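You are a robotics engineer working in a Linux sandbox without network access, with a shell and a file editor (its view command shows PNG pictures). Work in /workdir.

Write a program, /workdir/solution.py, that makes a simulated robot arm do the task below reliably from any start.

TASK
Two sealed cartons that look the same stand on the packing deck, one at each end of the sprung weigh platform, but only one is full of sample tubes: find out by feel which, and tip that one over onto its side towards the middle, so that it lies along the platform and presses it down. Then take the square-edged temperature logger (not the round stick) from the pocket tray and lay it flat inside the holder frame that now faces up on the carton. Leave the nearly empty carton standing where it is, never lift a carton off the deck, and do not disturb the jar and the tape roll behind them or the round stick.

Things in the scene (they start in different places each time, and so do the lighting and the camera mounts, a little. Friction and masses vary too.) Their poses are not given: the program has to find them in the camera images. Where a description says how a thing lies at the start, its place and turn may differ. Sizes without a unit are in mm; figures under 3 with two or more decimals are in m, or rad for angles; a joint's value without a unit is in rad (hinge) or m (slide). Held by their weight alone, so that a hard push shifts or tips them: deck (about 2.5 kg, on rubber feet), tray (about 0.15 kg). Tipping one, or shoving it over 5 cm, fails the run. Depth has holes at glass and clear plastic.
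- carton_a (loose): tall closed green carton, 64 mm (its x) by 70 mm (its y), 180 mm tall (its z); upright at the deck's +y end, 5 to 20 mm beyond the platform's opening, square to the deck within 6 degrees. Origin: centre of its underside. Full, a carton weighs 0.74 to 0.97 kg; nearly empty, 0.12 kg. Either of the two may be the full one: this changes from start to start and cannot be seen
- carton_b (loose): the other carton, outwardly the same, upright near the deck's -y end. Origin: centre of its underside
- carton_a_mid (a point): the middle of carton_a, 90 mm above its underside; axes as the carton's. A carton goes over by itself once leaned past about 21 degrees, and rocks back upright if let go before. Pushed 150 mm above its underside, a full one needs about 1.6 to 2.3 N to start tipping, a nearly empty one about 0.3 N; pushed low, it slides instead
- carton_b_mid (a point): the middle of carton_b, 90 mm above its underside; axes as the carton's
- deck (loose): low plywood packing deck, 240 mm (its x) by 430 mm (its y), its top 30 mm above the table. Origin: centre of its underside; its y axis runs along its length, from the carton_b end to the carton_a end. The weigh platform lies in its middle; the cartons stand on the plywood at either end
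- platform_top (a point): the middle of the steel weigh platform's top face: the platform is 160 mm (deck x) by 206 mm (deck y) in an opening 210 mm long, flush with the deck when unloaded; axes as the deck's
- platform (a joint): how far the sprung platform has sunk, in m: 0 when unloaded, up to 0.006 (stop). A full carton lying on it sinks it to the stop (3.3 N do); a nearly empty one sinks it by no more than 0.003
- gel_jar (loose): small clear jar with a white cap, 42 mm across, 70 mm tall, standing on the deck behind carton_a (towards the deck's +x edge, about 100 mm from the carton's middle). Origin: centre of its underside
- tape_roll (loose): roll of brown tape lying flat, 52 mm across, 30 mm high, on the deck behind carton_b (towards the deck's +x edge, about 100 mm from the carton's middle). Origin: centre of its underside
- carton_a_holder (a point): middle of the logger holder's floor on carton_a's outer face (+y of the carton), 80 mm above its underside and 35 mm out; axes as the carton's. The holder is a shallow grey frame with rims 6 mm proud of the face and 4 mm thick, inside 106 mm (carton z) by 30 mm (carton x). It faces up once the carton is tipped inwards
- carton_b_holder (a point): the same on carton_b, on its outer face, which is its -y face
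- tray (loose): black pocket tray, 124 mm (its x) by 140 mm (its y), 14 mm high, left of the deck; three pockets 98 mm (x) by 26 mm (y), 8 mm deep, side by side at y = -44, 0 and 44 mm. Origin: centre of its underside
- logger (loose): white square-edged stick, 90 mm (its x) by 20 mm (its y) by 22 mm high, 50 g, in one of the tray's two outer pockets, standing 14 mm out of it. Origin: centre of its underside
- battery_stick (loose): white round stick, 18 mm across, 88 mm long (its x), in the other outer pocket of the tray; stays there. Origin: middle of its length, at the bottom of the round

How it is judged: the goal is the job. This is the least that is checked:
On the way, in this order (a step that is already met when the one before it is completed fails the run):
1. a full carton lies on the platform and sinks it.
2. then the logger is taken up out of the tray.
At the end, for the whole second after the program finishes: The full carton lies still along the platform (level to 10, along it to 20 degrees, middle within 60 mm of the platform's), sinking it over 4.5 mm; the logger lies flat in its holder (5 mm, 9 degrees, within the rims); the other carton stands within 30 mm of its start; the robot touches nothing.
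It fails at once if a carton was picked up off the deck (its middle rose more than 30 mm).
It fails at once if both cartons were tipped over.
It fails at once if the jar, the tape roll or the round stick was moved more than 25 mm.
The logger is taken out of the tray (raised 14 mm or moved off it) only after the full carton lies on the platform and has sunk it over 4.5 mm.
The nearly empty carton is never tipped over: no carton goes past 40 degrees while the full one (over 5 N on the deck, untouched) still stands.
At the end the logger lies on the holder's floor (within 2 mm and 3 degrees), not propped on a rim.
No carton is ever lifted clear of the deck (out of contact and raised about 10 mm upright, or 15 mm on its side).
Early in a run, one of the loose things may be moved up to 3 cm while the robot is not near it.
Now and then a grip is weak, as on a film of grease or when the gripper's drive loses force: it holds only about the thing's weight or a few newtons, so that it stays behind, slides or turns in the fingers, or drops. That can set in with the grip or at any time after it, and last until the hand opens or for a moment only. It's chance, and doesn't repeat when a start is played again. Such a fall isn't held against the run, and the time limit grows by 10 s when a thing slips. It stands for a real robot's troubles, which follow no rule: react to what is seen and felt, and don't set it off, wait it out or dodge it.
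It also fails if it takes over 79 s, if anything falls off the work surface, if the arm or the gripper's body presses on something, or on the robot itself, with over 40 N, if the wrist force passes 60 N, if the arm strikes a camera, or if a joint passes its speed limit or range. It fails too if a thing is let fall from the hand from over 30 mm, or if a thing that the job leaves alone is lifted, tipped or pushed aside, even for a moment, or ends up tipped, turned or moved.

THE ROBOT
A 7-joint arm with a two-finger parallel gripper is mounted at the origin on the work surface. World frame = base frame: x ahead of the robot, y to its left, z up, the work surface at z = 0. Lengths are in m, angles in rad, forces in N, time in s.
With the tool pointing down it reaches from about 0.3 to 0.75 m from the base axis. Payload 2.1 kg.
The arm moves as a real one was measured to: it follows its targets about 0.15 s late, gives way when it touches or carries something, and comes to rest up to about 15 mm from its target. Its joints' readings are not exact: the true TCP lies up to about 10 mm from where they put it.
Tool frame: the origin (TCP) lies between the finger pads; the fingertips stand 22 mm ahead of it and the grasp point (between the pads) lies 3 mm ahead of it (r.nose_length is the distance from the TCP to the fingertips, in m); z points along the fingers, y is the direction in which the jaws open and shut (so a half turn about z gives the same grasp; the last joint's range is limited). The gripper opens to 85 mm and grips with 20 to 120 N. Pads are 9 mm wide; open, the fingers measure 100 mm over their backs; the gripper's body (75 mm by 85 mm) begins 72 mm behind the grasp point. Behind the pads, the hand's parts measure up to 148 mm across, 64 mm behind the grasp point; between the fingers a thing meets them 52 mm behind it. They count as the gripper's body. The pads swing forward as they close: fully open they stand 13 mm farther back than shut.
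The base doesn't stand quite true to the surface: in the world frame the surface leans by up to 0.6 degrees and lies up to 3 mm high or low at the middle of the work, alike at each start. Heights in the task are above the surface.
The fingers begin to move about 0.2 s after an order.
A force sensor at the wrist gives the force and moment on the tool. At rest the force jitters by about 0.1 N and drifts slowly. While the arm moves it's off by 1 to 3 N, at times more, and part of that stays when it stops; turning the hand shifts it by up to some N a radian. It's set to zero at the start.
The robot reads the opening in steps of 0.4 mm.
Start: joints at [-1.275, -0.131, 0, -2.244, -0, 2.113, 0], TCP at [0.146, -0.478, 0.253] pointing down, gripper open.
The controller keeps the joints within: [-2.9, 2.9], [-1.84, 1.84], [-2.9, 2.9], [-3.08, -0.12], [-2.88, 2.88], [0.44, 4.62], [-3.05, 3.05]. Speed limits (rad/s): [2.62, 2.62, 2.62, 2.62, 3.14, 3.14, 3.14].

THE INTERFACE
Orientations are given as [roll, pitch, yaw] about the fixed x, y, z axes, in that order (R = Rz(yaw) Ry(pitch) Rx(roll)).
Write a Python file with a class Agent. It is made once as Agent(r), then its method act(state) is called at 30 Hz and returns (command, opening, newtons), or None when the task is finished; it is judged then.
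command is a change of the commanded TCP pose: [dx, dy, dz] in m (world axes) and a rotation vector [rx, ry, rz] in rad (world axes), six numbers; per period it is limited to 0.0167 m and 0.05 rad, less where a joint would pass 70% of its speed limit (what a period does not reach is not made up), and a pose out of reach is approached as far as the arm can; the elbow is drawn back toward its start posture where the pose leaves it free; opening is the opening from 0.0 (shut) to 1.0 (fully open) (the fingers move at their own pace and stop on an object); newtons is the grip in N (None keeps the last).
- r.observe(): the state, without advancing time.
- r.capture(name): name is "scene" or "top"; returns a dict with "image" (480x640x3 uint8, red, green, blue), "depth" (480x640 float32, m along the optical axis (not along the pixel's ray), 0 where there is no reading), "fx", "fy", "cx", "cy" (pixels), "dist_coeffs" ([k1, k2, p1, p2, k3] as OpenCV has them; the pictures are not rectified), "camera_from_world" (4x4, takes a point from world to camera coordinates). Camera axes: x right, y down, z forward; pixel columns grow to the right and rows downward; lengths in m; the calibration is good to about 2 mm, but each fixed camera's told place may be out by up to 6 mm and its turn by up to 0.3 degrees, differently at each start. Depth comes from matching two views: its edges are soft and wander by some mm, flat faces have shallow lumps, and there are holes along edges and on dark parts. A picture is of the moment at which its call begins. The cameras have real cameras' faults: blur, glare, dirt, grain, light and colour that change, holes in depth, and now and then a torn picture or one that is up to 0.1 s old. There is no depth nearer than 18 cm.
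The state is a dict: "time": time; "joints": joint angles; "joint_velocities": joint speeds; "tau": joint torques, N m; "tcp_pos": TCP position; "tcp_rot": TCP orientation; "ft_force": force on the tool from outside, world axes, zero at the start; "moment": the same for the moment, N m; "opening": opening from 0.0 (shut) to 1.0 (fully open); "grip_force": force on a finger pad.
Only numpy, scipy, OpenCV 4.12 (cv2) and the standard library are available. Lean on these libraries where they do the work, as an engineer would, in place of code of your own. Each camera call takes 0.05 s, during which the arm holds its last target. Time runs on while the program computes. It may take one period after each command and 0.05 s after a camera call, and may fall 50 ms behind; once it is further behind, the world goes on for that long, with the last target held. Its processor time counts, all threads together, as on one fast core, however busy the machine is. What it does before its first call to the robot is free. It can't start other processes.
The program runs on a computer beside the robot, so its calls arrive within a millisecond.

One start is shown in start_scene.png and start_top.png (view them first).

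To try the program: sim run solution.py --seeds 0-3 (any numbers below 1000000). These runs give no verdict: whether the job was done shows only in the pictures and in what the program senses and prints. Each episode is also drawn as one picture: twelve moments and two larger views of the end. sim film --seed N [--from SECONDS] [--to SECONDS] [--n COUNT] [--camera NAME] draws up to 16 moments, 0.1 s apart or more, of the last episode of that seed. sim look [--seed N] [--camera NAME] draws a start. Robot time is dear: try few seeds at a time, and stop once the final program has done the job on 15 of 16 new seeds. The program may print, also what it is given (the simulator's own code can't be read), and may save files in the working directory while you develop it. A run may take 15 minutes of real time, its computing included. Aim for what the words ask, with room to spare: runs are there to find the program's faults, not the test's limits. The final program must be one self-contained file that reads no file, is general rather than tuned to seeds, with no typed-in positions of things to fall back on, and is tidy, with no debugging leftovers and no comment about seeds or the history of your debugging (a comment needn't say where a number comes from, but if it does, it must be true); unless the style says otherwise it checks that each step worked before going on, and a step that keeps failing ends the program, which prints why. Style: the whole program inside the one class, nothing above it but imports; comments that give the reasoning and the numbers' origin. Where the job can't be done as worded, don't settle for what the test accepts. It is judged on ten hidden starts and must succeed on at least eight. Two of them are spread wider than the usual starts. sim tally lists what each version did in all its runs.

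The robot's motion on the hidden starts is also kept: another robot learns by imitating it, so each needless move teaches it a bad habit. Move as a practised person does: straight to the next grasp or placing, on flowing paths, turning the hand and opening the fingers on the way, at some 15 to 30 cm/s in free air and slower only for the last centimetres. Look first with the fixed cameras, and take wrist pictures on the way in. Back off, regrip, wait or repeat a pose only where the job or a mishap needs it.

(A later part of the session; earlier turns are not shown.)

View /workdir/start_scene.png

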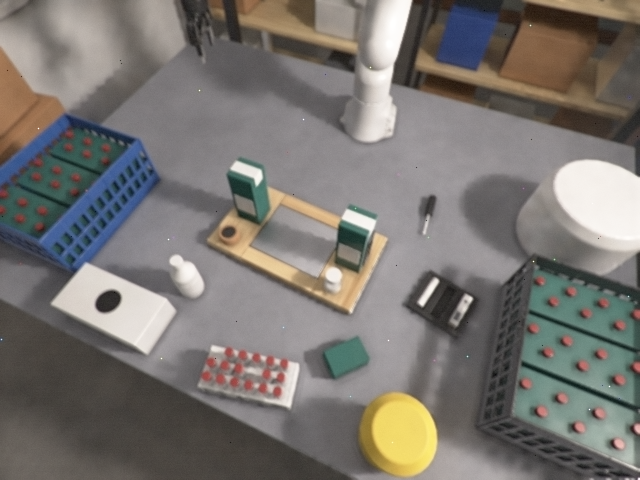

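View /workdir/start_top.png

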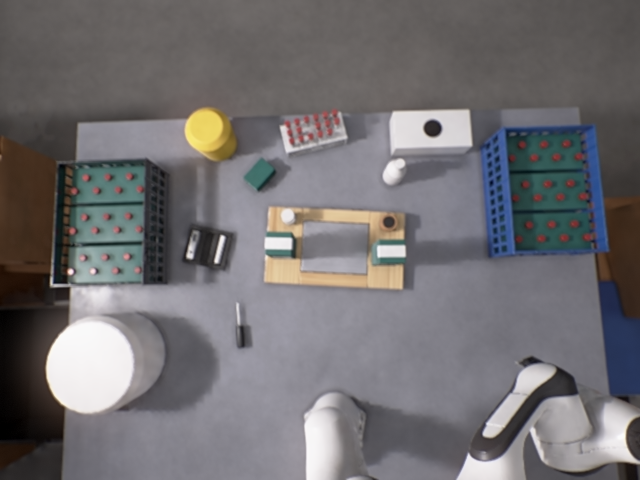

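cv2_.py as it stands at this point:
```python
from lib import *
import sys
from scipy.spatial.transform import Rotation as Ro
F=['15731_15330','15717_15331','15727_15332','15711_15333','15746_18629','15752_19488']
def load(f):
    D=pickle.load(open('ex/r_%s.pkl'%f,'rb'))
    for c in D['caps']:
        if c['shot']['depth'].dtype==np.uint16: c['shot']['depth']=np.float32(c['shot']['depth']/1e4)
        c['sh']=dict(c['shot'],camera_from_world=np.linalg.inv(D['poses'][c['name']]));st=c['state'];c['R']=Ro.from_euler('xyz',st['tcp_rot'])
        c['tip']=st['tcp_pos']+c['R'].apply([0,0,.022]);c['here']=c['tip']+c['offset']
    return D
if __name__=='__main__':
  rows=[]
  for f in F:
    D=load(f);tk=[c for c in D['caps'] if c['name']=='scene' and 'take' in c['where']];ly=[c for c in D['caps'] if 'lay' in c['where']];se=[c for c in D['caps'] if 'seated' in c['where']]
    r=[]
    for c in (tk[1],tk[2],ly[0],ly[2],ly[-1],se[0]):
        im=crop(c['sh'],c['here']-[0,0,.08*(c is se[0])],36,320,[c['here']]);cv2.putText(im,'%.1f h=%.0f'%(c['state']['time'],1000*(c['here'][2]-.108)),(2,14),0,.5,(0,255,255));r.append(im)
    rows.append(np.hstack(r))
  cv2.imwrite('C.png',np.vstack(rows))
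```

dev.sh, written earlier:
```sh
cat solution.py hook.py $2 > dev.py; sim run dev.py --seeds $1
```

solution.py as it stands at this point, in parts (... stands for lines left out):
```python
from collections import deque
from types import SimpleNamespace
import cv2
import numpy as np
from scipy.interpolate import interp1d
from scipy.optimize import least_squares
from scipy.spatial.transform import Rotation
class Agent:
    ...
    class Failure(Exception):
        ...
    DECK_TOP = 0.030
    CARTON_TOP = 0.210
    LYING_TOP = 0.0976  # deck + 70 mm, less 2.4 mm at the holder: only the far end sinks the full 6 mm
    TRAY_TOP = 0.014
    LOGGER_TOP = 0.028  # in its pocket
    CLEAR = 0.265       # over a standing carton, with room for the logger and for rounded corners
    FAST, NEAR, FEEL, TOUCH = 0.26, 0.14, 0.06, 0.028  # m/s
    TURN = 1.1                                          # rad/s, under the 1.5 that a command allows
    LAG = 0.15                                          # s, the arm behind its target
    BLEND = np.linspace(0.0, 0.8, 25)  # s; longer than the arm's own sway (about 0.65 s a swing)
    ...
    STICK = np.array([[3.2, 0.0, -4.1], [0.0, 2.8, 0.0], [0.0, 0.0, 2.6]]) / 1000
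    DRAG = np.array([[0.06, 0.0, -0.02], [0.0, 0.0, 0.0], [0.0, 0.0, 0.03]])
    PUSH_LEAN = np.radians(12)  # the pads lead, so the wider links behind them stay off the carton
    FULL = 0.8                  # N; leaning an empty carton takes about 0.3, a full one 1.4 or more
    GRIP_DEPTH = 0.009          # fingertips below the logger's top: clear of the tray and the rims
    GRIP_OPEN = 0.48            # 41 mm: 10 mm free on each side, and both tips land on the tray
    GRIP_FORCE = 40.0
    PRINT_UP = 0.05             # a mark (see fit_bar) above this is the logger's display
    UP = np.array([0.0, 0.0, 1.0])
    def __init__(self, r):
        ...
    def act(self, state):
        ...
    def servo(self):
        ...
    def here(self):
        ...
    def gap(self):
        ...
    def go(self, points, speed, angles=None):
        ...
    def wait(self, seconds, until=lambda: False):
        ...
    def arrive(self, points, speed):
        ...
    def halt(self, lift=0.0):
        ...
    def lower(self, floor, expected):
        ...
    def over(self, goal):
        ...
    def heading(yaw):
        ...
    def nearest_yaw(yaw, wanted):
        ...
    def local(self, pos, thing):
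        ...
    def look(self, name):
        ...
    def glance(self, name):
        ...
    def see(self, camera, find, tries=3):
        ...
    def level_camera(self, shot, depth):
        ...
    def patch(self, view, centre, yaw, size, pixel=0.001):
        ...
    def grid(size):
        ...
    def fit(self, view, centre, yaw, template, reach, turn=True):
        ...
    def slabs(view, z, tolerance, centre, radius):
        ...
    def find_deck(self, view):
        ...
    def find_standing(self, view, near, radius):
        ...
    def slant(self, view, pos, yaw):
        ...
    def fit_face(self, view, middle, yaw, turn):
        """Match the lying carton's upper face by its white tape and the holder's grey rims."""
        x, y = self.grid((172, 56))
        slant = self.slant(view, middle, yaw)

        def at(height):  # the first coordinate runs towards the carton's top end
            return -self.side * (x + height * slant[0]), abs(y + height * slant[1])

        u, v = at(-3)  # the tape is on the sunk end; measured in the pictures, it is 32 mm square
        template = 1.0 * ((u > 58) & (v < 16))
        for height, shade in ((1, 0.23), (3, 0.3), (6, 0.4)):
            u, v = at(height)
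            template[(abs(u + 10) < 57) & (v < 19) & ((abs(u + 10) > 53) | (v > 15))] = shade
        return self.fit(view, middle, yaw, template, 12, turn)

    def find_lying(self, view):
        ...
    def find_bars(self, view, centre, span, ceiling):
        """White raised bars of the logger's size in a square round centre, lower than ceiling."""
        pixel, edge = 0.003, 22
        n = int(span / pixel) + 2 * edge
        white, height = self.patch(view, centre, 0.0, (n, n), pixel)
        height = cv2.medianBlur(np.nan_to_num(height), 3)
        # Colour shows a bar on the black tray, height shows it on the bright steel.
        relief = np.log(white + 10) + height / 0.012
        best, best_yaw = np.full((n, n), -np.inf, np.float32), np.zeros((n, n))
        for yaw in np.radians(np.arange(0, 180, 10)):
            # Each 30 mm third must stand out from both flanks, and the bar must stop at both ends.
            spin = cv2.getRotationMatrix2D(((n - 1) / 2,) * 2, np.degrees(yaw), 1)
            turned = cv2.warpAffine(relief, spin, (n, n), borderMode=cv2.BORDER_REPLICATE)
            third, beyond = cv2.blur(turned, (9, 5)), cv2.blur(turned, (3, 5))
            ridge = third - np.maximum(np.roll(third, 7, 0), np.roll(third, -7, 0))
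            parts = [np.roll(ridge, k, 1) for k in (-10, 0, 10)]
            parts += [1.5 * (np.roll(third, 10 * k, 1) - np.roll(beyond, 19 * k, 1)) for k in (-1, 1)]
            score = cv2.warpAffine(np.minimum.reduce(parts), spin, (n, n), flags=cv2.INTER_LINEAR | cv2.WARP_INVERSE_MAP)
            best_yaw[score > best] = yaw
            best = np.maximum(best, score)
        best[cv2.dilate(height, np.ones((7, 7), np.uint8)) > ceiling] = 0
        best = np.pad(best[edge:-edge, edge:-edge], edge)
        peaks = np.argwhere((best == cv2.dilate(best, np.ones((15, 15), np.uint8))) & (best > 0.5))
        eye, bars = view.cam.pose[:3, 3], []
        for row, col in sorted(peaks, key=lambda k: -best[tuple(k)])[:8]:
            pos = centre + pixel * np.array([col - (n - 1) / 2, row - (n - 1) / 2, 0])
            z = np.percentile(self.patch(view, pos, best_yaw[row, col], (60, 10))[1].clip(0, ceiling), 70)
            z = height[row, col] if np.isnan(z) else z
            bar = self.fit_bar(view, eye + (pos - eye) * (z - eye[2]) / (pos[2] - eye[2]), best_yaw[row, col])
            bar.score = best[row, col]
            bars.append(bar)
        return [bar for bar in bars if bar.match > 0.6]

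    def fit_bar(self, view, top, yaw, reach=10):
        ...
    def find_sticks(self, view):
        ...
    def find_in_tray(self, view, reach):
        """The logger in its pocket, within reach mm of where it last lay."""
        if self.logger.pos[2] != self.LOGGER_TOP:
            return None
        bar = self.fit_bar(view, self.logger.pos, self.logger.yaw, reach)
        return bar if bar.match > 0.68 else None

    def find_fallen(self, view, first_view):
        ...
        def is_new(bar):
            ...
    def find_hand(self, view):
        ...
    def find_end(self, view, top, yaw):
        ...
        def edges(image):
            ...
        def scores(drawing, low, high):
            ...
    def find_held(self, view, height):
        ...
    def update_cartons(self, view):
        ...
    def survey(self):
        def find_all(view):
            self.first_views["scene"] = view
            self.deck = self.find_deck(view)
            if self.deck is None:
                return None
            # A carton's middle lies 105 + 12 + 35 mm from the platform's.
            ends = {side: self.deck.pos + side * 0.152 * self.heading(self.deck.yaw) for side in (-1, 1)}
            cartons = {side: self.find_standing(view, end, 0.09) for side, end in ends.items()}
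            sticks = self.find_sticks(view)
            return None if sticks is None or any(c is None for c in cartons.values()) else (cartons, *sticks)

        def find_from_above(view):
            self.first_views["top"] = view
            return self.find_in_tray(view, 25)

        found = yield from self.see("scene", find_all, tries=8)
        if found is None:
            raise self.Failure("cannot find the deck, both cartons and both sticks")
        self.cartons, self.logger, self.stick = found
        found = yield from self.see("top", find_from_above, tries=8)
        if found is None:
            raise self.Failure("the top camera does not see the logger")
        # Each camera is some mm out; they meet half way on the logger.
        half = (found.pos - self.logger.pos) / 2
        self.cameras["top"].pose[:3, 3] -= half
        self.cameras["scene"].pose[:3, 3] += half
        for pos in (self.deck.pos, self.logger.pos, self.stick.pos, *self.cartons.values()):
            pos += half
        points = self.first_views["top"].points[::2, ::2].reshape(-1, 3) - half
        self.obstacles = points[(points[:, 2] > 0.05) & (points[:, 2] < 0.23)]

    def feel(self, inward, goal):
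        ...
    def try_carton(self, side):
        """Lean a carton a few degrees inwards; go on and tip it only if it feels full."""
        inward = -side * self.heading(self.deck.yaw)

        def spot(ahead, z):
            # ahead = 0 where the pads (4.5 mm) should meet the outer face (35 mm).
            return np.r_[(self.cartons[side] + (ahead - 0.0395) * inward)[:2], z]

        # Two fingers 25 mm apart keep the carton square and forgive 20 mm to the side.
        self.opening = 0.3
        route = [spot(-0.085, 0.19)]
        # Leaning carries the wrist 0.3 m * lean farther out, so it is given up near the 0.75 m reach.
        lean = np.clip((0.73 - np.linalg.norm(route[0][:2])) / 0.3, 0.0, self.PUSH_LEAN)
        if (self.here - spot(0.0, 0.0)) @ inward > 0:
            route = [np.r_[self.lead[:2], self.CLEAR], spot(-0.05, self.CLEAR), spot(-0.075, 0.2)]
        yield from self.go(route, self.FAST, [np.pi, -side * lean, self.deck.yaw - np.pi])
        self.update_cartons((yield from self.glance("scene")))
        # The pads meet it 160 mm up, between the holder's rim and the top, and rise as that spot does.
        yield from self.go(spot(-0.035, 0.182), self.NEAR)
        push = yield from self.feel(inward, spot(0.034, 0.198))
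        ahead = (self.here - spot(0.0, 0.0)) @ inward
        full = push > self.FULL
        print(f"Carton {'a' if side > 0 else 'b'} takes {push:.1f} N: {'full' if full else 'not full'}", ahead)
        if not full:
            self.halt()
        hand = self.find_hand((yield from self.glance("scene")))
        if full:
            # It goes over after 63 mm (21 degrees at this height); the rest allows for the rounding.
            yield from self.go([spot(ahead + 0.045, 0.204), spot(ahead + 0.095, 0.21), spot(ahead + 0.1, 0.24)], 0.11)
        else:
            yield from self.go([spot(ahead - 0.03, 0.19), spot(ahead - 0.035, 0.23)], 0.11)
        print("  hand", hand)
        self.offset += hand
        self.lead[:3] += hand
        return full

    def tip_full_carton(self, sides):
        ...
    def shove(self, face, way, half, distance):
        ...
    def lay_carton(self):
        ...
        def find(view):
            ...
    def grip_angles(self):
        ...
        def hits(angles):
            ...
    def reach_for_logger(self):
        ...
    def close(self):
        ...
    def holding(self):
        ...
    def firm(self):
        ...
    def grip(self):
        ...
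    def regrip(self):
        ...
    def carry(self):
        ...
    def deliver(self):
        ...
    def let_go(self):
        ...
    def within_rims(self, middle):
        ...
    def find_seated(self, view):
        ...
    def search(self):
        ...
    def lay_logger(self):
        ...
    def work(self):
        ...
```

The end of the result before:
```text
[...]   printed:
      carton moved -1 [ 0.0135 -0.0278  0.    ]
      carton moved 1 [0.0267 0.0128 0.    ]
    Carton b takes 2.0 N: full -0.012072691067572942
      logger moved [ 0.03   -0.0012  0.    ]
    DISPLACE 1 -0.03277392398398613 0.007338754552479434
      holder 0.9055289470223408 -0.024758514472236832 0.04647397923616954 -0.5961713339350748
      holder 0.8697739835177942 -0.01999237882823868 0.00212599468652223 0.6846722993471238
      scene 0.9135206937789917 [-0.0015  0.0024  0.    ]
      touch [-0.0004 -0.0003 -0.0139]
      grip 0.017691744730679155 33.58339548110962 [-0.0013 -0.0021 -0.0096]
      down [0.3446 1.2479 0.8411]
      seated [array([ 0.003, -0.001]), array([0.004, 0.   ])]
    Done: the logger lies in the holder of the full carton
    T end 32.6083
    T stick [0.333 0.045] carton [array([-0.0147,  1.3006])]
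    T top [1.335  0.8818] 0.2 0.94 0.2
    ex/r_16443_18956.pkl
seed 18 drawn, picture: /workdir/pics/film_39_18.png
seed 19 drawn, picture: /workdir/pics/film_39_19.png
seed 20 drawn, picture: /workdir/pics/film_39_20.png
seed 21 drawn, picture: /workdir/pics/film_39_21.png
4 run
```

```bash
cd /workdir; sim film --seed 19 --from 8.4 --to 9.6 --n 4
```

```text
picture: /workdir/pics/part_0_19.png
```

View /workdir/pics/part_0_19.png

```bash
cd /workdir; cat solution.py
```

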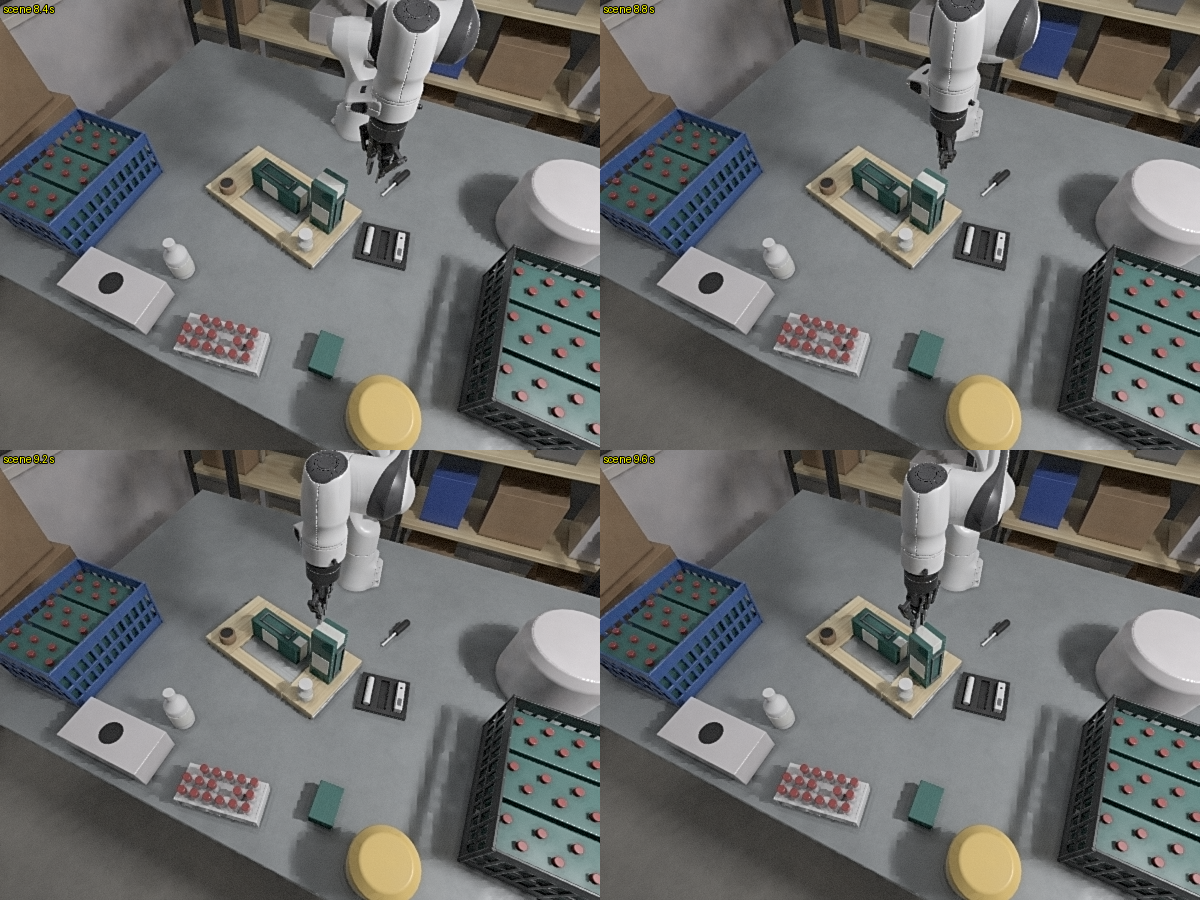

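```text
from collections import deque
from types import SimpleNamespace

import cv2
import numpy as np
from scipy.interpolate import interp1d
from scipy.optimize import least_squares
from scipy.spatial.transform import Rotation


class Agent:
    """Feel which carton is full, tip it onto the platform, lay the logger in its holder.

    The job is a generator that act() advances once a period. It steers a lead point for the
    fingertips along straight legs; servo() rounds those into one flowing path.
    Positions are as the cameras see them, with heights above the table. `offset` is what has
    been learnt so far about the difference between that and the joints' readings.
    A carton's `side` is -1 at the deck's -y end and +1 at its +y end.
    """

    class Failure(Exception):
        """A step that cannot be made to work."""

    # Heights above the table, from the sizes in the task.
    DECK_TOP = 0.030
    CARTON_TOP = 0.210
    LYING_TOP = 0.0976  # deck + 70 mm, less 2.4 mm at the holder: only the far end sinks the full 6 mm
    TRAY_TOP = 0.014
    LOGGER_TOP = 0.028  # in its pocket
    CLEAR = 0.265       # over a standing carton, with room for the logger and for rounded corners

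    FAST, NEAR, FEEL, TOUCH = 0.26, 0.14, 0.06, 0.028  # m/s
    TURN = 1.1                                          # rad/s, under the 1.5 that a command allows
    LAG = 0.15                                          # s, the arm behind its target
    BLEND = np.linspace(0.0, 0.8, 25)  # s; longer than the arm's own sway (about 0.65 s a swing)

    # Joint friction holds the hand back. Fitted to recorded moves, in the axes outwards, sideways
    # and up: m of extra command for the direction of travel, and s of extra lag for the velocity.
    STICK = np.array([[3.2, 0.0, -4.1], [0.0, 2.8, 0.0], [0.0, 0.0, 2.6]]) / 1000
    DRAG = np.array([[0.06, 0.0, -0.02], [0.0, 0.0, 0.0], [0.0, 0.0, 0.03]])

    PUSH_LEAN = np.radians(12)  # the pads lead, so the wider links behind them stay off the carton
    FULL = 0.8                  # N; leaning an empty carton takes about 0.3, a full one 1.4 or more
    GRIP_DEPTH = 0.009          # fingertips below the logger's top: clear of the tray and the rims
    GRIP_OPEN = 0.48            # 41 mm: 10 mm free on each side, and both tips land on the tray
    GRIP_FORCE = 40.0
    PRINT_UP = 0.05             # a mark (see fit_bar) above this is the logger's display
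    UP = np.array([0.0, 0.0, 1.0])

    def __init__(self, r):
        cv2.setNumThreads(1)
        self.r = r
        self.cameras, self.first_views = {}, {}
        self.offset = np.zeros(3)
        self.opening = 1.0
        self.bias = np.zeros(6)
        self.early = 0.0
        self.trail = deque(maxlen=45)
        self.way = np.zeros(3)
        self.height_known = False
        self.job = self.work()

    # ------------------------------------------------------------------ moving

    def act(self, state):
        self.state = state
        self.rot = Rotation.from_euler("xyz", state["tcp_rot"])
        self.tip = state["tcp_pos"] + self.rot.apply(self.UP) * self.r.nose_length
        if not self.trail:
            self.sent_pos, self.sent_rot = np.array(state["tcp_pos"]), self.rot
            self.lead = np.r_[self.tip, state["tcp_rot"][0] % (2 * np.pi), state["tcp_rot"][1:]]
            self.trail.append((state["time"] - 1 / 30, self.lead.copy()))
        self.dt = min(state["time"] - self.trail[-1][0], 0.1)
        try:
            next(self.job)
        except StopIteration:
            return None
        except self.Failure as why:
            print("Stopped:", why)
            return None
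        return self.servo(), self.opening, self.GRIP_FORCE

    def servo(self):
        """Follow a moving average of the lead point, and trim out where the arm falls short."""
        now = self.state["time"]
        self.trail.append((now, self.lead - np.r_[self.offset, 0, 0, 0]))
        times, poses = map(np.array, zip(*self.trail))
        past = interp1d(times, poses, axis=0, bounds_error=False, fill_value=(poses[0], poses[-1]))
        weights = np.sin(np.pi * self.BLEND / self.BLEND[-1])
        aim, before, self.due = (np.average(past(now + t - self.BLEND), 0, weights)
                                 for t in (self.early, self.early - 0.05, -self.LAG))
        velocity = (aim[:3] - before[:3]) / 0.05
        speed = np.linalg.norm(velocity) + 1e-9
        # Friction turns round within the first mm of a new direction and stays so at rest.
        self.way += (velocity / speed - self.way) * min(1.0, speed * self.dt / 0.001)
        axes = Rotation.from_euler("z", np.arctan2(aim[1], aim[0])).as_matrix()
        friction = axes @ (self.STICK @ axes.T @ self.way + self.DRAG @ axes.T @ velocity)
        # The rest is summed up from the error. A gain of 4 /s makes the arm sway at speed, so it is
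        # gentle there and firmer for the last centimetres. The sum is unbounded, for it also makes
        # up what the controller drops at a joint's speed limit, but stops against something solid.
        turn_error = Rotation.from_euler("xyz", self.due[3:]) * self.rot.inv()
        self.error = np.r_[self.due[:3] - self.tip, turn_error.as_rotvec()]
        if np.linalg.norm(self.state["ft_force"]) < 10.0:
            self.bias += np.interp(speed, [0.04, 0.12], [3.2, 1.7]) * self.dt * self.error
        rot = Rotation.from_rotvec(self.bias[3:]) * Rotation.from_euler("xyz", aim[3:])
        pos = aim[:3] + friction + self.bias[:3] - rot.apply(self.UP) * self.r.nose_length
        # Staying inside the limits per period keeps sent_pos and sent_rot equal to the controller's.
        step, turn = pos - self.sent_pos, (rot * self.sent_rot.inv()).as_rotvec()
        step *= min(1.0, 0.016 / (np.linalg.norm(step) + 1e-9))
        turn *= min(1.0, 0.045 / (np.linalg.norm(turn) + 1e-9))
        self.sent_pos = self.sent_pos + step
        self.sent_rot = Rotation.from_rotvec(turn) * self.sent_rot
        return np.r_[step, turn]

    @property
    def here(self):
        """The fingertips, where the cameras would see them."""
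        return self.tip + self.offset

    @property
    def gap(self):
        return self.state["opening"] * 0.085

    def go(self, points, speed, angles=None):
        """Lead through the points, turning evenly on the way. Ends before the hand arrives."""
        points = np.vstack([self.lead[:3], points])
        along = np.r_[0, np.cumsum(np.linalg.norm(np.diff(points, axis=0), axis=1) + 1e-9)]
        path = interp1d(along / along[-1], points, axis=0)
        start = self.lead[3:].copy()
        turn = np.zeros(3) if angles is None else angles - start
        duration = max(along[-1] / speed, np.linalg.norm(turn) / self.TURN)
        share = 0.0
        while share < 1.0:
            share = min(1.0, share + self.dt / duration)
            self.lead = np.r_[path(share), start + share * turn]
            yield

    def wait(self, seconds, until=lambda: False):
        end = self.state["time"] + seconds
        while self.state["time"] < end and not until():
            yield

    def arrive(self, points, speed):
        yield from self.go(points, speed)
        yield from self.wait(self.BLEND[-1] + self.LAG)

    def halt(self, lift=0.0):
        """Give up the travel still under way and stay here, or at once a little higher."""
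        stay = np.r_[self.tip + lift * self.UP, self.due[3:]]
        for _, pose in self.trail:
            pose[:] = stay
        self.lead = stay + np.r_[self.offset, 0, 0, 0]
        if lift:
            self.way = self.UP.copy()

    def lower(self, floor, expected):
        """Go slowly down to floor; return whether something stopped the hand before.

        Below the expected height a sudden 2.5 N is a touch; the reading's error changes more
        slowly than that. Higher up it takes 12 N, which presses a skewed logger flat on the way.
        """
        forces = deque(maxlen=12)
        start = self.state["ft_force"][2]
        for _ in self.arrive(np.r_[self.lead[:2], floor], self.TOUCH):
            force = self.state["ft_force"][2]
            forces.append(force)
            sudden = force - np.median(forces) > 2.5 or force - start > 6.0
            pads = self.opening > 0 and self.state["grip_force"] > 0.5
            if pads or force - start > 12.0 or (sudden and self.here[2] < expected):
                return True
            yield
        return False

    def over(self, goal):
        """Via points that clear the standing cartons between the lead point and a goal."""
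        start, vias = self.lead[:3], []
        span = np.linalg.norm((goal - start)[:2]) + 1e-9
        way = np.r_[(goal - start)[:2] / span, 0.0]
        for carton in self.cartons.values():
            along = (carton - start) @ way
            # Half a carton's diagonal (47 mm) and half the hand (74 mm).
            if 0.03 < along < span and np.linalg.norm((carton - start - along * way)[:2]) < 0.125:
                vias += [max(along - 0.11, 0.0), min(along + 0.10, span)]
        return [np.r_[(start + d * way)[:2], self.CLEAR] for d in sorted(vias)]

    # ------------------------------------------------------------------ cameras

    @staticmethod
    def heading(yaw):
        return np.array([np.cos(yaw), np.sin(yaw), 0.0])

    @staticmethod
    def nearest_yaw(yaw, wanted):
        """Of yaw and its half turns, the one nearest to wanted."""
        return wanted + (yaw - wanted + np.pi / 2) % np.pi - np.pi / 2

    def local(self, pos, thing):
        """How far pos lies along and across a thing, from its middle."""
        return np.array([(pos - thing.pos) @ self.heading(thing.yaw + turn) for turn in (0, np.pi / 2)])

    def look(self, name):
        shot = self.r.capture(name)
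        depth = np.where(shot["depth"] > 0, shot["depth"], np.float32("nan"))
        if name not in self.cameras:
            self.cameras[name] = self.level_camera(shot, depth)
        cam = self.cameras[name]
        points = cv2.transform(cam.rays * depth[..., None], cam.pose[:3])
        return SimpleNamespace(cam=cam, image=shot["image"], points=points)

    def glance(self, name):
        """Look while moving. The target stands still meanwhile, so it is first sent a little ahead."""
        self.early = 0.03
        yield
        self.early = 0.0
        return self.look(name)

    def see(self, camera, find, tries=3):
        """Look again if a picture is torn or otherwise useless; None if it stays so."""
        for _ in range(tries):
            found = find((yield from self.glance(camera)))
            if found is not None:
                return found
        return None

    def level_camera(self, shot, depth):
        """A camera's rays, and its pose corrected so that it sees the table at z = 0."""
        matrix = np.array([[shot["fx"], 0, shot["cx"]], [0, shot["fy"], shot["cy"]], [0, 0, 1]])
        lens = np.array(shot["dist_coeffs"], float)
        rays = cv2.initInverseRectificationMap(matrix, lens, None, np.eye(3), depth.shape[::-1], cv2.CV_32FC2)[0]
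        rays = np.dstack([rays, np.ones_like(depth)])
        pose = np.linalg.inv(shot["camera_from_world"])
        p = cv2.transform(rays[::4, ::4] * depth[::4, ::4, None], pose[:3]).reshape(-1, 3)
        p = p[(p[:, 0] > 0.2) & (np.hypot(p[:, 0], p[:, 1]) < 0.75) & (abs(p[:, 1]) < 0.45) & (abs(p[:, 2]) < 0.04)]
        middle = np.r_[p[:, :2].mean(0), 0.0]
        terms = np.c_[p[:, :2] - middle[:2], np.ones(len(p))]
        above = p[:, 2] - np.median(p[:, 2])
        for tolerance in (0.012, 0.008, 0.006):  # closing in on twice the depth's 3 mm noise
            table = abs(above) < tolerance
            plane = np.linalg.lstsq(terms[table], p[table, 2], rcond=None)[0]
            above = p[:, 2] - terms @ plane
        level = np.eye(4)
        level[:3, :3] = Rotation.from_rotvec([-plane[1], plane[0], 0]).as_matrix()
        level[:3, 3] = middle - level[:3, :3] @ (middle + plane[2] * self.UP)
        return SimpleNamespace(matrix=matrix, lens=lens, rays=rays, pose=level @ pose)

    def patch(self, view, centre, yaw, size, pixel=0.001):
        """Whiteness and height, resampled on the level plane through centre; columns run along yaw."""
        u, v = self.heading(yaw) * pixel, self.heading(yaw + np.pi / 2) * pixel
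        corner = centre - u * (size[0] - 1) / 2 - v * (size[1] - 1) / 2
        plane = np.linalg.inv(view.cam.pose)[:3] @ np.vstack([np.c_[u, v, corner], [0, 0, 1]])
        maps = cv2.initUndistortRectifyMap(view.cam.matrix, view.cam.lens, np.linalg.inv(plane),
                                           np.eye(3), size, cv2.CV_32FC1)
        red, green, blue = cv2.split(cv2.remap(view.image, *maps, cv2.INTER_LINEAR))
        white = np.minimum(np.minimum(red, green), blue).astype(np.float32)
        return white, cv2.remap(view.points, *maps, cv2.INTER_NEAREST)[..., 2]

    @staticmethod
    def grid(size):
        return np.meshgrid(*(np.arange(n) - (n - 1) / 2 for n in size))

    def fit(self, view, centre, yaw, template, reach, turn=True):
        """Match a template (1 mm a pixel) within reach mm of a guess: pos, yaw and correlation."""
        template = cv2.GaussianBlur(np.float32(template), (0, 0), 2.0)
        size = np.array(template.shape[::-1])
        white, _ = self.patch(view, centre, yaw, tuple(size + 2 * reach))
        _, match, _, corner = cv2.minMaxLoc(cv2.matchTemplate(white, template, cv2.TM_CCOEFF_NORMED))
        warp = np.float32([[1, 0, corner[0]], [0, 1, corner[1]]])
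        if turn:
            try:
                match, warp = cv2.findTransformECC(template, white, warp, cv2.MOTION_EUCLIDEAN,
                                                   (cv2.TERM_CRITERIA_COUNT | cv2.TERM_CRITERIA_EPS, 25, 1e-4))
            except cv2.error:  # raised when nothing in the picture resembles the template
                match = 0.0
        du, dv = (warp @ np.r_[(size - 1) / 2, 1] - (size - 1) / 2 - reach) / 1000
        centre = centre + du * self.heading(yaw) + dv * self.heading(yaw + np.pi / 2)
        return SimpleNamespace(pos=centre, yaw=yaw + np.arctan2(warp[1, 0], warp[0, 0]), match=match)

    @staticmethod
    def slabs(view, z, tolerance, centre, radius):
        """Connected flat tops at height z. Depth's soft edges make them 5 to 20 mm too small."""
        p = view.points
        mask = (abs(p[..., 2] - z) < tolerance) & (abs(p[..., 0] - centre[0]) < radius) \
            & (abs(p[..., 1] - centre[1]) < radius)
        core = cv2.morphologyEx(cv2.medianBlur(np.uint8(mask), 3), cv2.MORPH_OPEN, np.ones((3, 3), np.uint8))
        count, labels, stats, _ = cv2.connectedComponentsWithStats(core)
        labels, p, found = labels[mask], p[mask], []
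        for label in range(1, count):
            if stats[label, cv2.CC_STAT_AREA] > 120:  # a third of a carton's top
                q = p[labels == label]
                _, (a, b), angle = cv2.minAreaRect(q[:, :2].copy())
                yaw = np.radians(angle + (90 if b > a else 0))
< truncated lines 292-587 >
...ows for the rounding.
            yield from self.go([spot(ahead + 0.045, 0.204), spot(ahead + 0.095, 0.21), spot(ahead + 0.1, 0.24)], 0.11)
        else:
            yield from self.go([spot(ahead - 0.03, 0.19), spot(ahead - 0.035, 0.23)], 0.11)
        print("  hand", hand)
        self.offset += hand
        self.lead[:3] += hand
        return full

    def tip_full_carton(self, sides):
        for self.side in sides:
            if (yield from self.try_carton(self.side)):
                self.stood = self.cartons.pop(self.side)
                self.obstacles = self.obstacles[np.linalg.norm((self.obstacles - self.stood)[:, :2], axis=1) > 0.06]
                return
        raise self.Failure("no carton feels full")

    def shove(self, face, way, half, distance):
        """Slide the lying carton: push low, with both fingers, on its side that is half from the middle."""
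        behind = np.r_[(face.pos - (half + 0.04) * way)[:2], 0.065]
        above = behind + 0.11 * self.UP
        yaw = self.nearest_yaw(np.arctan2(way[1], way[0]), -np.pi / 4)
        self.opening = 0.3 if half > 0.05 else 0.9  # wide along the long side, to square it too
        yield from self.go(np.r_[self.lead[:2], above[2]], self.FAST)
        yield from self.go([*self.over(above), above], self.FAST, [np.pi, 0.0, yaw])
        yield from self.go(behind, self.NEAR)
        # The upright fingers touch 13 mm ahead of their middle.
        end = behind + (0.04 - 0.013 + distance) * way
        yield from self.arrive(end, self.FEEL)
        yield from self.go([end - 0.02 * way, end - 0.02 * way + 0.11 * self.UP], self.NEAR)

    def lay_carton(self):
        """Tip the full carton, then check it from over the tray, where the arm is out of the picture."""
        def find(view):
            self.deck = self.find_deck(view) or self.deck
            return self.find_lying(view)

        yield from self.tip_full_carton((-1, 1, -1, 1))
        for _ in range(4):
            scene = yield from self.reach_for_logger()
            face = yield from self.see("top", find, tries=5)
            if face is None:
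                self.cartons[self.side] = self.find_standing(scene, self.stood, 0.1)
                if self.cartons[self.side] is None:
                    raise self.Failure("the full carton neither stands nor lies with its holder up")
                yield from self.go(self.lead[:3] + 0.1 * self.UP, self.FAST)
                yield from self.tip_full_carton([self.side])
                continue
            along, across = self.local(face.pos, self.deck)
            print("  holder", face.match, along, across, np.degrees(face.yaw - self.deck.yaw))
            # Overhanging the platform's side (80 mm) it would rest on the plywood; with its middle
            # over 48 mm back, too little of its weight would be on the platform.
            if abs(across) + 0.032 + 0.09 * abs(np.sin(face.yaw - self.deck.yaw)) > 0.077:
                way = -np.sign(across) * self.heading(self.deck.yaw + np.pi / 2)
                yield from self.shove(face, way, 0.032, abs(across))
            elif abs(along) > 0.048:
                yield from self.shove(face, -np.sign(along) * self.heading(self.deck.yaw), 0.09, abs(along) - 0.02)
            else:
                # The top camera gives the better yaw. The place is taken from the scene camera,
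                # which will watch the logger go in, so that its errors cancel.
                same = self.fit_face(scene, face.pos, face.yaw, False)
                print("  scene", same.match, same.pos - face.pos)
                middle = same.pos if same.match > 0.7 else face.pos
                self.cameras["top"].pose[:3, 3] += middle - face.pos
                self.holder = SimpleNamespace(pos=middle + self.side * 0.010 * self.heading(face.yaw), yaw=face.yaw)
                return
        raise self.Failure("the full carton will not lie on the platform")

    def grip_angles(self):
        """The hand's angles for taking the logger: upright, unless it must roll away from something."""
        near = self.obstacles - (self.logger.pos - self.GRIP_DEPTH * self.UP)
        near = near[np.hypot(near[:, 0], near[:, 1]) < 0.15]
        swept = np.vstack([near - lift * self.UP for lift in (0.0, 0.04, 0.08, 0.12)])

        def hits(angles):
            x, y, z = Rotation.from_euler("xyz", angles).apply(swept, inverse=True).T
            # Half the part-open hand with 10 mm to spare, by distance behind the fingertips.
            wide = np.interp(-z, [0.03, 0.07, 0.11, 0.13], [0.04, 0.076, 0.076, 0.055])
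            thick = np.interp(-z, [0.03, 0.09, 0.11], [0.02, 0.03, 0.05])
            return np.count_nonzero((z < 0) & (abs(y) < wide) & (abs(x) < thick)) // 5

        # The pocket's 6 mm of play lets the logger roll this far as the pads square it.
        yaw = self.nearest_yaw(self.logger.yaw, -np.pi / 6)
        return min(([np.pi + np.radians(roll), 0.0, yaw] for roll in (0, -5, 5, -10, 10, -14, 14)), key=hits)

    def reach_for_logger(self):
        """Bring the open fingers down to just over the logger; return the last scene picture."""
        self.opening = self.GRIP_OPEN
        view = yield from self.glance("scene")
        self.update_cartons(view)
        seen = self.find_in_tray(view, 38)  # the tray may have been moved by 30 mm
        if seen and np.linalg.norm(seen.pos - self.logger.pos) > 0.004: print("  logger moved", seen.pos - self.logger.pos)
        self.logger = seen or self.logger
        above = self.logger.pos + 0.12 * self.UP
        yield from self.go([*self.over(above), above], self.FAST, self.grip_angles())
        yield from self.go(self.logger.pos + 0.04 * self.UP, self.NEAR)
        # Hand and logger in one picture, taken as the hand comes straight down: neither the
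        # camera's errors nor a stale picture spoil the aim.
        view = yield from self.glance("scene")
        hand = self.find_hand(view)
        self.offset += hand
        seen = self.find_in_tray(view, 38)
        print("  hand", hand, "logger", seen and (seen.pos - self.logger.pos, seen.match), np.degrees(self.lead[3:]))
        self.logger = seen or self.logger
        self.lead[:2], self.lead[5] = self.logger.pos[:2], self.nearest_yaw(self.logger.yaw, self.lead[5])
        yield
        self.update_cartons(view)
        yield from self.go(self.logger.pos + 0.008 * self.UP, 0.08)
        return view

    def close(self):
        """Shut the fingers; return whether they have the logger, and firmly."""
        self.opening = 0.0
        yield from self.wait(0.9, until=lambda: self.firm() and self.holding())
        self.seat = self.here[2] - (self.logger.pos[2] - 0.022)  # fingertips above its underside
        print("  grip", self.gap, self.state["grip_force"], self.here - self.logger.pos)
        return self.firm() and self.holding()

    def holding(self):
        """The logger is 20 mm wide and 22 high; without it the fingers shut."""
        return 0.012 < self.gap < 0.028

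    def firm(self):
        return self.state["grip_force"] > self.GRIP_FORCE / 2

    def grip(self):
        top = self.logger.pos[2]
        if self.height_known:
            if (yield from self.lower(top - self.GRIP_DEPTH, top)):
                self.halt(lift=0.003)
        else:
            # Heights may be 15 mm out and the logger shows only 14 mm: the tray is found by touch.
            if not (yield from self.lower(self.TRAY_TOP - 0.022, top + 0.01)):
                raise self.Failure("the fingertips do not find the tray")
            print("  touch", self.here - self.logger.pos)
            # A rolled hand touches with its lower finger, 25 mm from the middle.
            rolled = abs(np.sin(self.lead[3]))
            self.offset[2] = self.TRAY_TOP + 0.025 * rolled - self.tip[2]
            self.height_known = True
            # The pads swing 3 mm forward as they shut, and would drag the tray if they touched it.
            # The lower finger of a rolled hand rises by itself over its 10 mm way in.
            self.halt(lift=0.003 - 0.010 * rolled)
            yield from self.wait(0.1)
        return (yield from self.close())

    def regrip(self):
        """The grip has gone weak just as the logger is raised: put it back and take hold afresh."""
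        print("The grip is weak; gripping again")
        self.halt()
        yield from self.arrive(np.r_[self.logger.pos[:2], self.here[2]], self.FEEL)
        yield from self.lower(self.logger.pos[2] - self.GRIP_DEPTH, self.here[2])
        self.halt()
        self.opening = self.GRIP_OPEN
        yield from self.wait(0.7, until=lambda: self.gap > 0.032)
        return (yield from self.grip())

    def carry(self):
        """Take the logger to the holder and set it down, still gripped; return whether it is inside."""
        seat = self.holder.pos + self.seat * self.UP
        above = seat + 0.06 * self.UP
        yield from self.go(self.lead[:3] + 0.045 * self.UP, 0.11)  # straight up out of the pocket
        route = self.over(above) or [np.r_[0.75 * self.lead[:2] + 0.25 * above[:2], above[2] + 0.01]]
        yield from self.go([*route, above], self.FAST, [np.pi, 0.0, self.holder.yaw - np.pi])
        yield from self.go(seat + 0.03 * self.UP, 0.08)
        yield from self.go(seat + 0.02 * self.UP, self.TOUCH)
        # The rims leave 5 mm to each side and the joints' readings are out by more. The hand
        # is found to about 3 mm, and from there the logger itself to about 1 mm. A second look
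        # comes when the hand has steadied; only if that disagrees is there a pause to correct.
        view = yield from self.glance("scene")
        self.offset += self.find_hand(view)
        self.find_held(view, self.here[2] - self.seat + 0.022)
        yield from self.go(seat + 0.004 * self.UP, self.TOUCH)
        view, before = (yield from self.glance("scene")), self.offset.copy()
        self.find_held(view, self.here[2] - self.seat + 0.022)
        if np.any(abs(self.local(seat + self.offset - before, self.holder)) > [0.0045, 0.0025]):
            self.halt()
            yield from self.arrive(seat + 0.012 * self.UP, self.FEEL)
        floor = seat[2] + 0.0035  # a landing below this is on the floor; the rims are 6 mm high
        for tries_left in (2, 1, 0):
            if not (yield from self.lower(seat[2] - 0.012, seat[2] + 0.0085)):
                return False
            self.halt()
            landed = self.here[2]
            print("  down", (self.here - seat) * 1000)
            if landed < floor:
                return True
            # Either it is on a rim or it has slid down in the fingers. The slanting view cannot tell
            # (6 mm up looks like 4 mm across), so its top is taken to be half way between the two.
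            seen = self.find_held((yield from self.glance("scene")), self.holder.pos[2] + 0.025)
            inside = seen and np.all(abs(self.local(self.here, self.holder)) < [0.005, 0.002])
            if inside or not tries_left:
                self.halt()
                return inside
            print("The logger landed high; setting it down again")
            floor = max(floor, landed - 0.004)
            self.halt(lift=0.006)
            yield from self.arrive(np.r_[seat[:2], landed + 0.008], self.FEEL)

    def deliver(self):
        """Carry the logger while watching the grip; return whether it was set down."""
        for _ in range(3):
            carry = self.carry()
            # Once it is well up, going on is safer with a weak grip than any detour.
            while self.holding() and (self.firm() or np.linalg.norm(self.here - self.logger.pos) > 0.02):
                try:
                    yield next(carry)
                except StopIteration as done:
                    return done.value
            if not self.holding():
                print("The logger slipped out of the fingers")
                return False
            if not (yield from self.regrip()):
                return False
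        return False

    def let_go(self):
        """Open, and rise until the scene camera sees the whole logger."""
        if self.holding():
            self.opening = 0.55
            yield from self.wait(0.6, until=lambda: self.gap > 0.024)
        yield from self.go(self.lead[:3] + 0.1 * self.UP, 0.2)
        yield from self.wait(0.7)

    def within_rims(self, middle):
        """The rims leave 8 mm of play along and 5 across; 2 mm are added for the camera."""
        return middle is not None and np.all(abs(self.local(middle, self.holder)) < [0.010, 0.007])

    def find_seated(self, view):
        """The logger, if both its halves are seen within the rims."""
        top = self.holder.pos + 0.022 * self.UP
        halves = [self.find_end(view, top, self.holder.yaw + turn) for turn in (0, np.pi)]
        print("  seated", [None if end is None else self.local(end, self.holder) for end in halves])
        return self.logger if all(map(self.within_rims, halves)) else None

    def search(self):
        """Find the logger after a mishap; leave the top camera's view only if it is out of its pocket."""
        seen = yield from self.see("scene", lambda view: self.find_in_tray(view, 10), tries=2)
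        if seen is None or seen.mark < self.PRINT_UP:
            # High and close to the base, the arm hides nothing within reach.
            aside = 0.36 * self.heading(0.7) + 0.32 * self.UP
            yield from self.arrive([np.r_[self.lead[:2], 0.28], aside], self.FAST)
            for camera in ("top", "scene"):
                seen = yield from self.see(camera, lambda view: self.find_fallen(view, self.first_views[camera]))
                if seen is not None:
                    break
            else:
                raise self.Failure("the logger is not to be seen within reach")
        print("  found", seen)
        self.logger = seen

    def lay_logger(self):
        for tries_left in (3, 2, 1, 0):
            landed = (yield from self.grip()) and (yield from self.deliver())
            yield from self.let_go()
            if landed and (yield from self.see("scene", self.find_seated)):
                return
            yield from self.search()
            # Glare can blind the scene camera; then the top camera has the last word.
            askew = self.nearest_yaw(self.logger.yaw - self.holder.yaw, 0.0)
            if landed and self.within_rims(self.logger.pos) and abs(askew) < np.radians(6):
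                return
            if tries_left:
                yield from self.reach_for_logger()
        raise self.Failure("the logger would not go into the holder")

    def work(self):
        yield from self.survey()
        yield from self.lay_carton()
        yield from self.lay_logger()
        if self.logger.mark < self.PRINT_UP:
            print("The logger is in the holder, but its display is not seen: it may lie on its side")
        else:
            print("Done: the logger lies in the holder of the full carton")
```

```bash
cd /workdir; python3 - <<'E'
s=open('solution.py').read()
def rep(a,b):
    global s
    assert a in s,a
    s=s.replace(a,b)
def block(a,b,new):
    global s
    i=s.index(a);j=s.index(b,i) if b else len(s);s=s[:i]+new+s[j:]
block("            elif abs(along) > 0.048:","            else:\n                # The top",'''            elif self.side * along > 0.048:
                inward = -self.side * self.heading(self.deck.yaw)
                yield from self.shove(face, inward, 0.09, self.side * along - 0.02)
''')
rep("        self.height_known = False\n","        self.in_pocket = True\n        self.forces = deque(maxlen=3)\n")
rep("        try:\n            next(self.job)\n","""        self.forces.append(np.linalg.norm(state["ft_force"]))
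        if min(self.forces) > 25.0:  # meant touches stay under 15 N, but for a single reading
            print("Stopped: the hand has run into something")
            return None
        try:
            next(self.job)
""")
rep("""if np.linalg.norm(self.state["ft_force"]) < 10.0:""","if self.forces[-1] < 10.0:")
rep("        if self.logger.pos[2] != self.LOGGER_TOP:\n","        if not self.in_pocket:\n")
block("            z = np.percentile(self.patch","            bar = self.fit_bar(view, eye",'''            tops = self.patch(view, pos, best_yaw[row, col], (60, 10))[1]
            z = np.nanpercentile(np.append(tops, height[row, col]), 70)  # soft edges pull the rest down
''')
rep("template, 12, turn)","template, 16, turn)")
block('        found = yield from self.see("top", find_from_above','        self.cameras["top"].pose[:3, 3] -= half','''        # Each camera is some mm out; they meet half way on the logger.
        from_above = (yield from self.see("top", find_from_above)) or self.logger
        half = (from_above.pos - self.logger.pos) / 2
''')
rep("        if (self.here - spot(0.0, 0.0)) @ inward > 0:\n","""        start = self.here - spot(0.0, 0.0)
        if start @ inward > 0.25 * abs(np.cross(start, inward)[2]):  # the carton is in the way
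""")
block("    def close(self)","    def holding","")
block("    def grip(self)","    def regrip",'''    def grip(self):
        """Go the last centimetres down and shut the fingers; return whether they have the logger."""
        top = self.logger.pos[2]
        if self.in_pocket:
            # Heights may be 15 mm out and the logger shows only 14 mm: the tray is found by touch.
            if not (yield from self.lower(self.TRAY_TOP - 0.022)):
                raise self.Failure("the fingertips do not find the tray")
            print("  touch", self.here - self.logger.pos)
            # A rolled hand touches with its lower finger, 25 mm from the middle.
            rolled = abs(np.sin(self.lead[3]))
            self.offset[2] = self.TRAY_TOP + 0.025 * rolled - self.tip[2]
            # The pads swing 3 mm forward as they shut, and would drag the tray if they touched it.
            # The lower finger of a rolled hand rises by itself over its 10 mm way in.
            self.halt(lift=0.003 - 0.010 * rolled)
            yield from self.wait(0.1)
        elif (yield from self.lower(top - self.GRIP_DEPTH)):
            self.halt(lift=0.003)
        self.opening = 0.0
        yield from self.wait(0.8, until=lambda: self.firm() and self.holding())
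        self.seat = self.here[2] - (top - 0.022)  # the fingertips' height above the logger's underside
        print("  grip", self.gap, self.state["grip_force"], self.here - self.logger.pos)
        return self.holding()

''')
rep("def lower(self, floor, expected):","def lower(self, floor, expected=-np.inf):")
rep("""        Below the expected height a sudden 2.5 N is a touch; the reading's error changes more
        slowly than that. Higher up it takes 12 N, which presses a skewed logger flat on the way.
""","""        Open pads feel a touch themselves. With the logger held, a sudden 2.5 N (or 6 N in all) is
        a touch below the expected height; the wrist's error changes more slowly than that.
        Higher up it takes 12 N, so as to press a logger flat that has turned in the fingers.
""")
rep("""        yield from self.arrive(np.r_[self.logger.pos[:2], self.here[2]], self.FEEL)
        yield from self.lower(self.logger.pos[2] - self.GRIP_DEPTH, self.here[2])
        self.halt()
""","""        if self.here[2] > self.logger.pos[2] - 0.022 + self.seat + 0.002:
            yield from self.arrive(np.r_[self.logger.pos[:2], self.here[2]], self.FEEL)
            yield from self.lower(self.logger.pos[2] - self.GRIP_DEPTH, self.here[2])
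            self.halt()
""")
rep("        yield from self.go(self.lead[:3] + 0.1 * self.UP, 0.2)\n","        yield from self.go(self.lead[:3] + np.clip(self.CLEAR - self.lead[2], 0.0, 0.1) * self.UP, 0.2)\n")
rep("[np.r_[self.lead[:2], 0.28], aside]","[np.r_[self.lead[:2], self.CLEAR], aside]")
rep("            aside = 0.36","            self.in_pocket = False\n            aside = 0.36")
open('solution.py','w').write(s)
E
cat > clr.py <<'E'
from cv2_ import *
import sys,os
for f in sorted(glob.glob('ex/r_16[23]*')):
    D=load(f[5:-4]);L=D['log'];A=D['attrs'];yaw=A['deck'].yaw;B=Ro.from_euler('z',yaw)
    for side,c in A['cartons'].items():
        out={}
        for l in L:
            if l['tag'] in('feel','search','arrive'): continue
            R=Ro.from_euler('xyz',l['tcp_rot']);h=l['opening']*.0425+.007
            pts=[[x*.005,y*h,0] for x in(-1,1) for y in(-1,1)]+[[x*.018,y*.066,-.08] for x in(-1,1) for y in(-1,0,1)]+[[x*.038,y*.04,-.1] for x in(-1,1) for y in(-1,1)]
            if l['grip_force']>20: pts+=[[x*.045,y*.01,.013] for x in(-1,0,1) for y in(-1,1)]
            p=B.apply(R.apply(pts)+l['tip']+l['offset']-c,inverse=True);d=np.linalg.norm(np.maximum(np.c_[abs(p[:,0])-.035,abs(p[:,1])-.032,p[:,2]],0),axis=1).min()
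            k=l['tag']
            if k=='try_carton': k='over_b' if p[:,2].min()>0 else 'skip'
            if k!='skip' and d<out.get(k,1): out[k]=d
        print(f,side,{k:round(v*1000) for k,v in out.items() if v<.06})
E
python3 clr.py
cat > rim.py <<'E'

_B6=Agent
class Agent(_B6):
    def find_held(s,v,h):
        r=_B6.find_held(s,v,h);s._n=getattr(s,'_n',0)+1
        if s._n<=2: s.offset+=(.008 if s.side>0 else -.008)*s.heading(s.holder.yaw+np.pi/2)*(1 if s._n==1 or r else 0)
        return r
E
sh dev.sh 19-20,22 "rim.py truth.py" 2>&1| grep -v "pushes\|  hand \[.*\]$"
```

```text
ex/r_16242_2436.pkl 1 {'reach_for_logger': 52, 'deliver': 33}
ex/r_16244_2438.pkl 1 {'see': 48, 'reach_for_logger': 48, 'lower': 47, 'grip': 48, 'close': 48, 'deliver': 32}
ex/r_16245_2433.pkl -1 {'over_b': 33}
ex/r_16248_2434.pkl -1 {'over_b': 30}
ex/r_16271_5152.pkl 1 {'see': 48, 'reach_for_logger': 46, 'lower': 49, 'grip': 54, 'close': 55, 'deliver': 34, 'regrip': 57}
ex/r_16272_5534.pkl 1 {'see': 39, 'reach_for_logger': 39, 'lower': 39, 'grip': 42, 'close': 41, 'deliver': 32, 'regrip': 41}
ex/r_16373_11536.pkl 1 {'reach_for_logger': 52, 'deliver': 33}
ex/r_16374_11539.pkl 1 {'reach_for_logger': 55, 'deliver': 38, 'let_go': 51}
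ex/r_16375_11538.pkl 1 {'reach_for_logger': 51, 'lower': 54, 'close': 56, 'deliver': 36, 'let_go': 52}
ex/r_16380_11542.pkl -1 {'over_b': 33}
seed 19: ran (21.77 s, 0.05 s of it while the program computed)
  peaks (forces smoothed over 0.04 s; joint_speed as a share of its limit): {'wrist_N': 10.17, 'joint_speed': 0.34}
  printed:
    Carton b takes 1.7 N: full -0.006733030250734327
      holder 0.9305098387681852 -0.012568150301394672 0.015190871402844438 -1.0730721094628546
      scene 0.9022794961929321 [-0.0027 -0.0024  0.    ]
      touch [ 0.     -0.001  -0.0141]
      grip 0.017691744730679155 33.53926599025726 [-0.001  -0.0026 -0.0095]
        end 0.72 -1 2
        end 0.68 0 9
      down [ 0.4133 -1.2631  6.0813]
        end 0.74 -1 9
    The logger landed high; setting it down again
      down [-1.0194  0.561   0.7315]
        end 0.81 3 -4
        end 0.86 -3 3
      seated [array([ 0.003, -0.004]), array([ 0.003, -0.003])]
    Done: the logger lies in the holder of the full carton
    T end 16.4833
    T stick [0.2204 0.1766] carton [array([-1.1874,  1.3135])]
    T top [ 0.2315 -2.4306] 0.9 0.94 0.3
    ex/r_16555_25583.pkl
seed 20: ran (25.43 s)
  peaks (forces smoothed over 0.04 s; joint_speed as a share of its limit): {'wrist_N': 8.98, 'joint_speed': 0.31}
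  printed:
    Carton b takes 2.2 N: full -0.0033047815473323423
      holder 0.9157894404984228 -0.018849485360324308 0.004087209961503087 -2.597833004861259
      scene 0.9110545516014099 [-0.0021 -0.0019  0.    ]
      touch [ 0.0006 -0.001  -0.0143]
      grip 0.017691744730679155 33.612629771232605 [ 0.0024 -0.001  -0.0098]
        end 0.76 4 -2
        end 0.63 -2 9
      down [-0.7329  1.821   6.5301]
        end 0.58 -1 11
    The logger landed high; setting it down again
      down [ 2.0635 -0.4237  1.1465]
        end 0.57 1 4
        end 0.74 -2 -5
      seated [None, array([0.002, 0.005])]
        end 0.55 2 4
        end 0.73 -2 -5
      seated [None, array([0.002, 0.005])]
        end 0.54 1 4
        end 0.74 -2 -6
      seated [None, array([0.002, 0.006])]
      found namespace(pos=array([ 0.5077, -0.1899,  0.1182]), yaw=1.5337566631522517, match=0.9159282282228747, mark=0.30252802, score=2.0736122)
    Done: the logger lies in the holder of the full carton
    T end 20.65
    T stick [0.8804 0.2468] carton [array([-2.0814,  0.3649])]
    T top [-1.2171  4.4524] 0.3 0.92 0.3
    ex/r_16560_25584.pkl
seed 22: ran (22.94 s, 0.06 s of it while the program computed)
  peaks (forces smoothed over 0.04 s; joint_speed as a share of its limit): {'wrist_N': 7.95, 'joint_speed': 0.31}
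  printed:
    Carton b takes 2.0 N: full -0.008405411592265285
      holder 0.9809485573099678 -0.021282583091049127 0.01026327085835933 -4.122894148184654
      scene 0.9126558303833008 [0.001 0.001 0.   ]
      touch [-0.001  -0.0001 -0.0147]
      grip 0.017691744730679155 33.02093267440796 [-0.0023  0.0005 -0.0087]
        end 0.71 -2 1
        end 0.74 0 8
      down [1.5725 0.4112 5.7507]
        end 0.73 -1 10
    The logger landed high; setting it down again
      down [-2.431   0.9241  0.5353]
        end 0.77 2 -3
        end 0.83 -2 2
      seated [array([ 0.002, -0.003]), array([ 0.002, -0.002])]
    Done: the logger lies in the holder of the full carton
    T end 17.3917
    T stick [-0.3822 -1.638 ] carton [array([-1.0633, -1.0565])]
    T top [ 0.2527 -0.3643] -0.5 0.93 0.3
    ex/r_16556_25586.pkl
seed 19 drawn, picture: /workdir/pics/film_42_19.png
seed 20 drawn, picture: /workdir/pics/film_42_20.png
seed 22 drawn, picture: /workdir/pics/film_42_22.png
3 run
```

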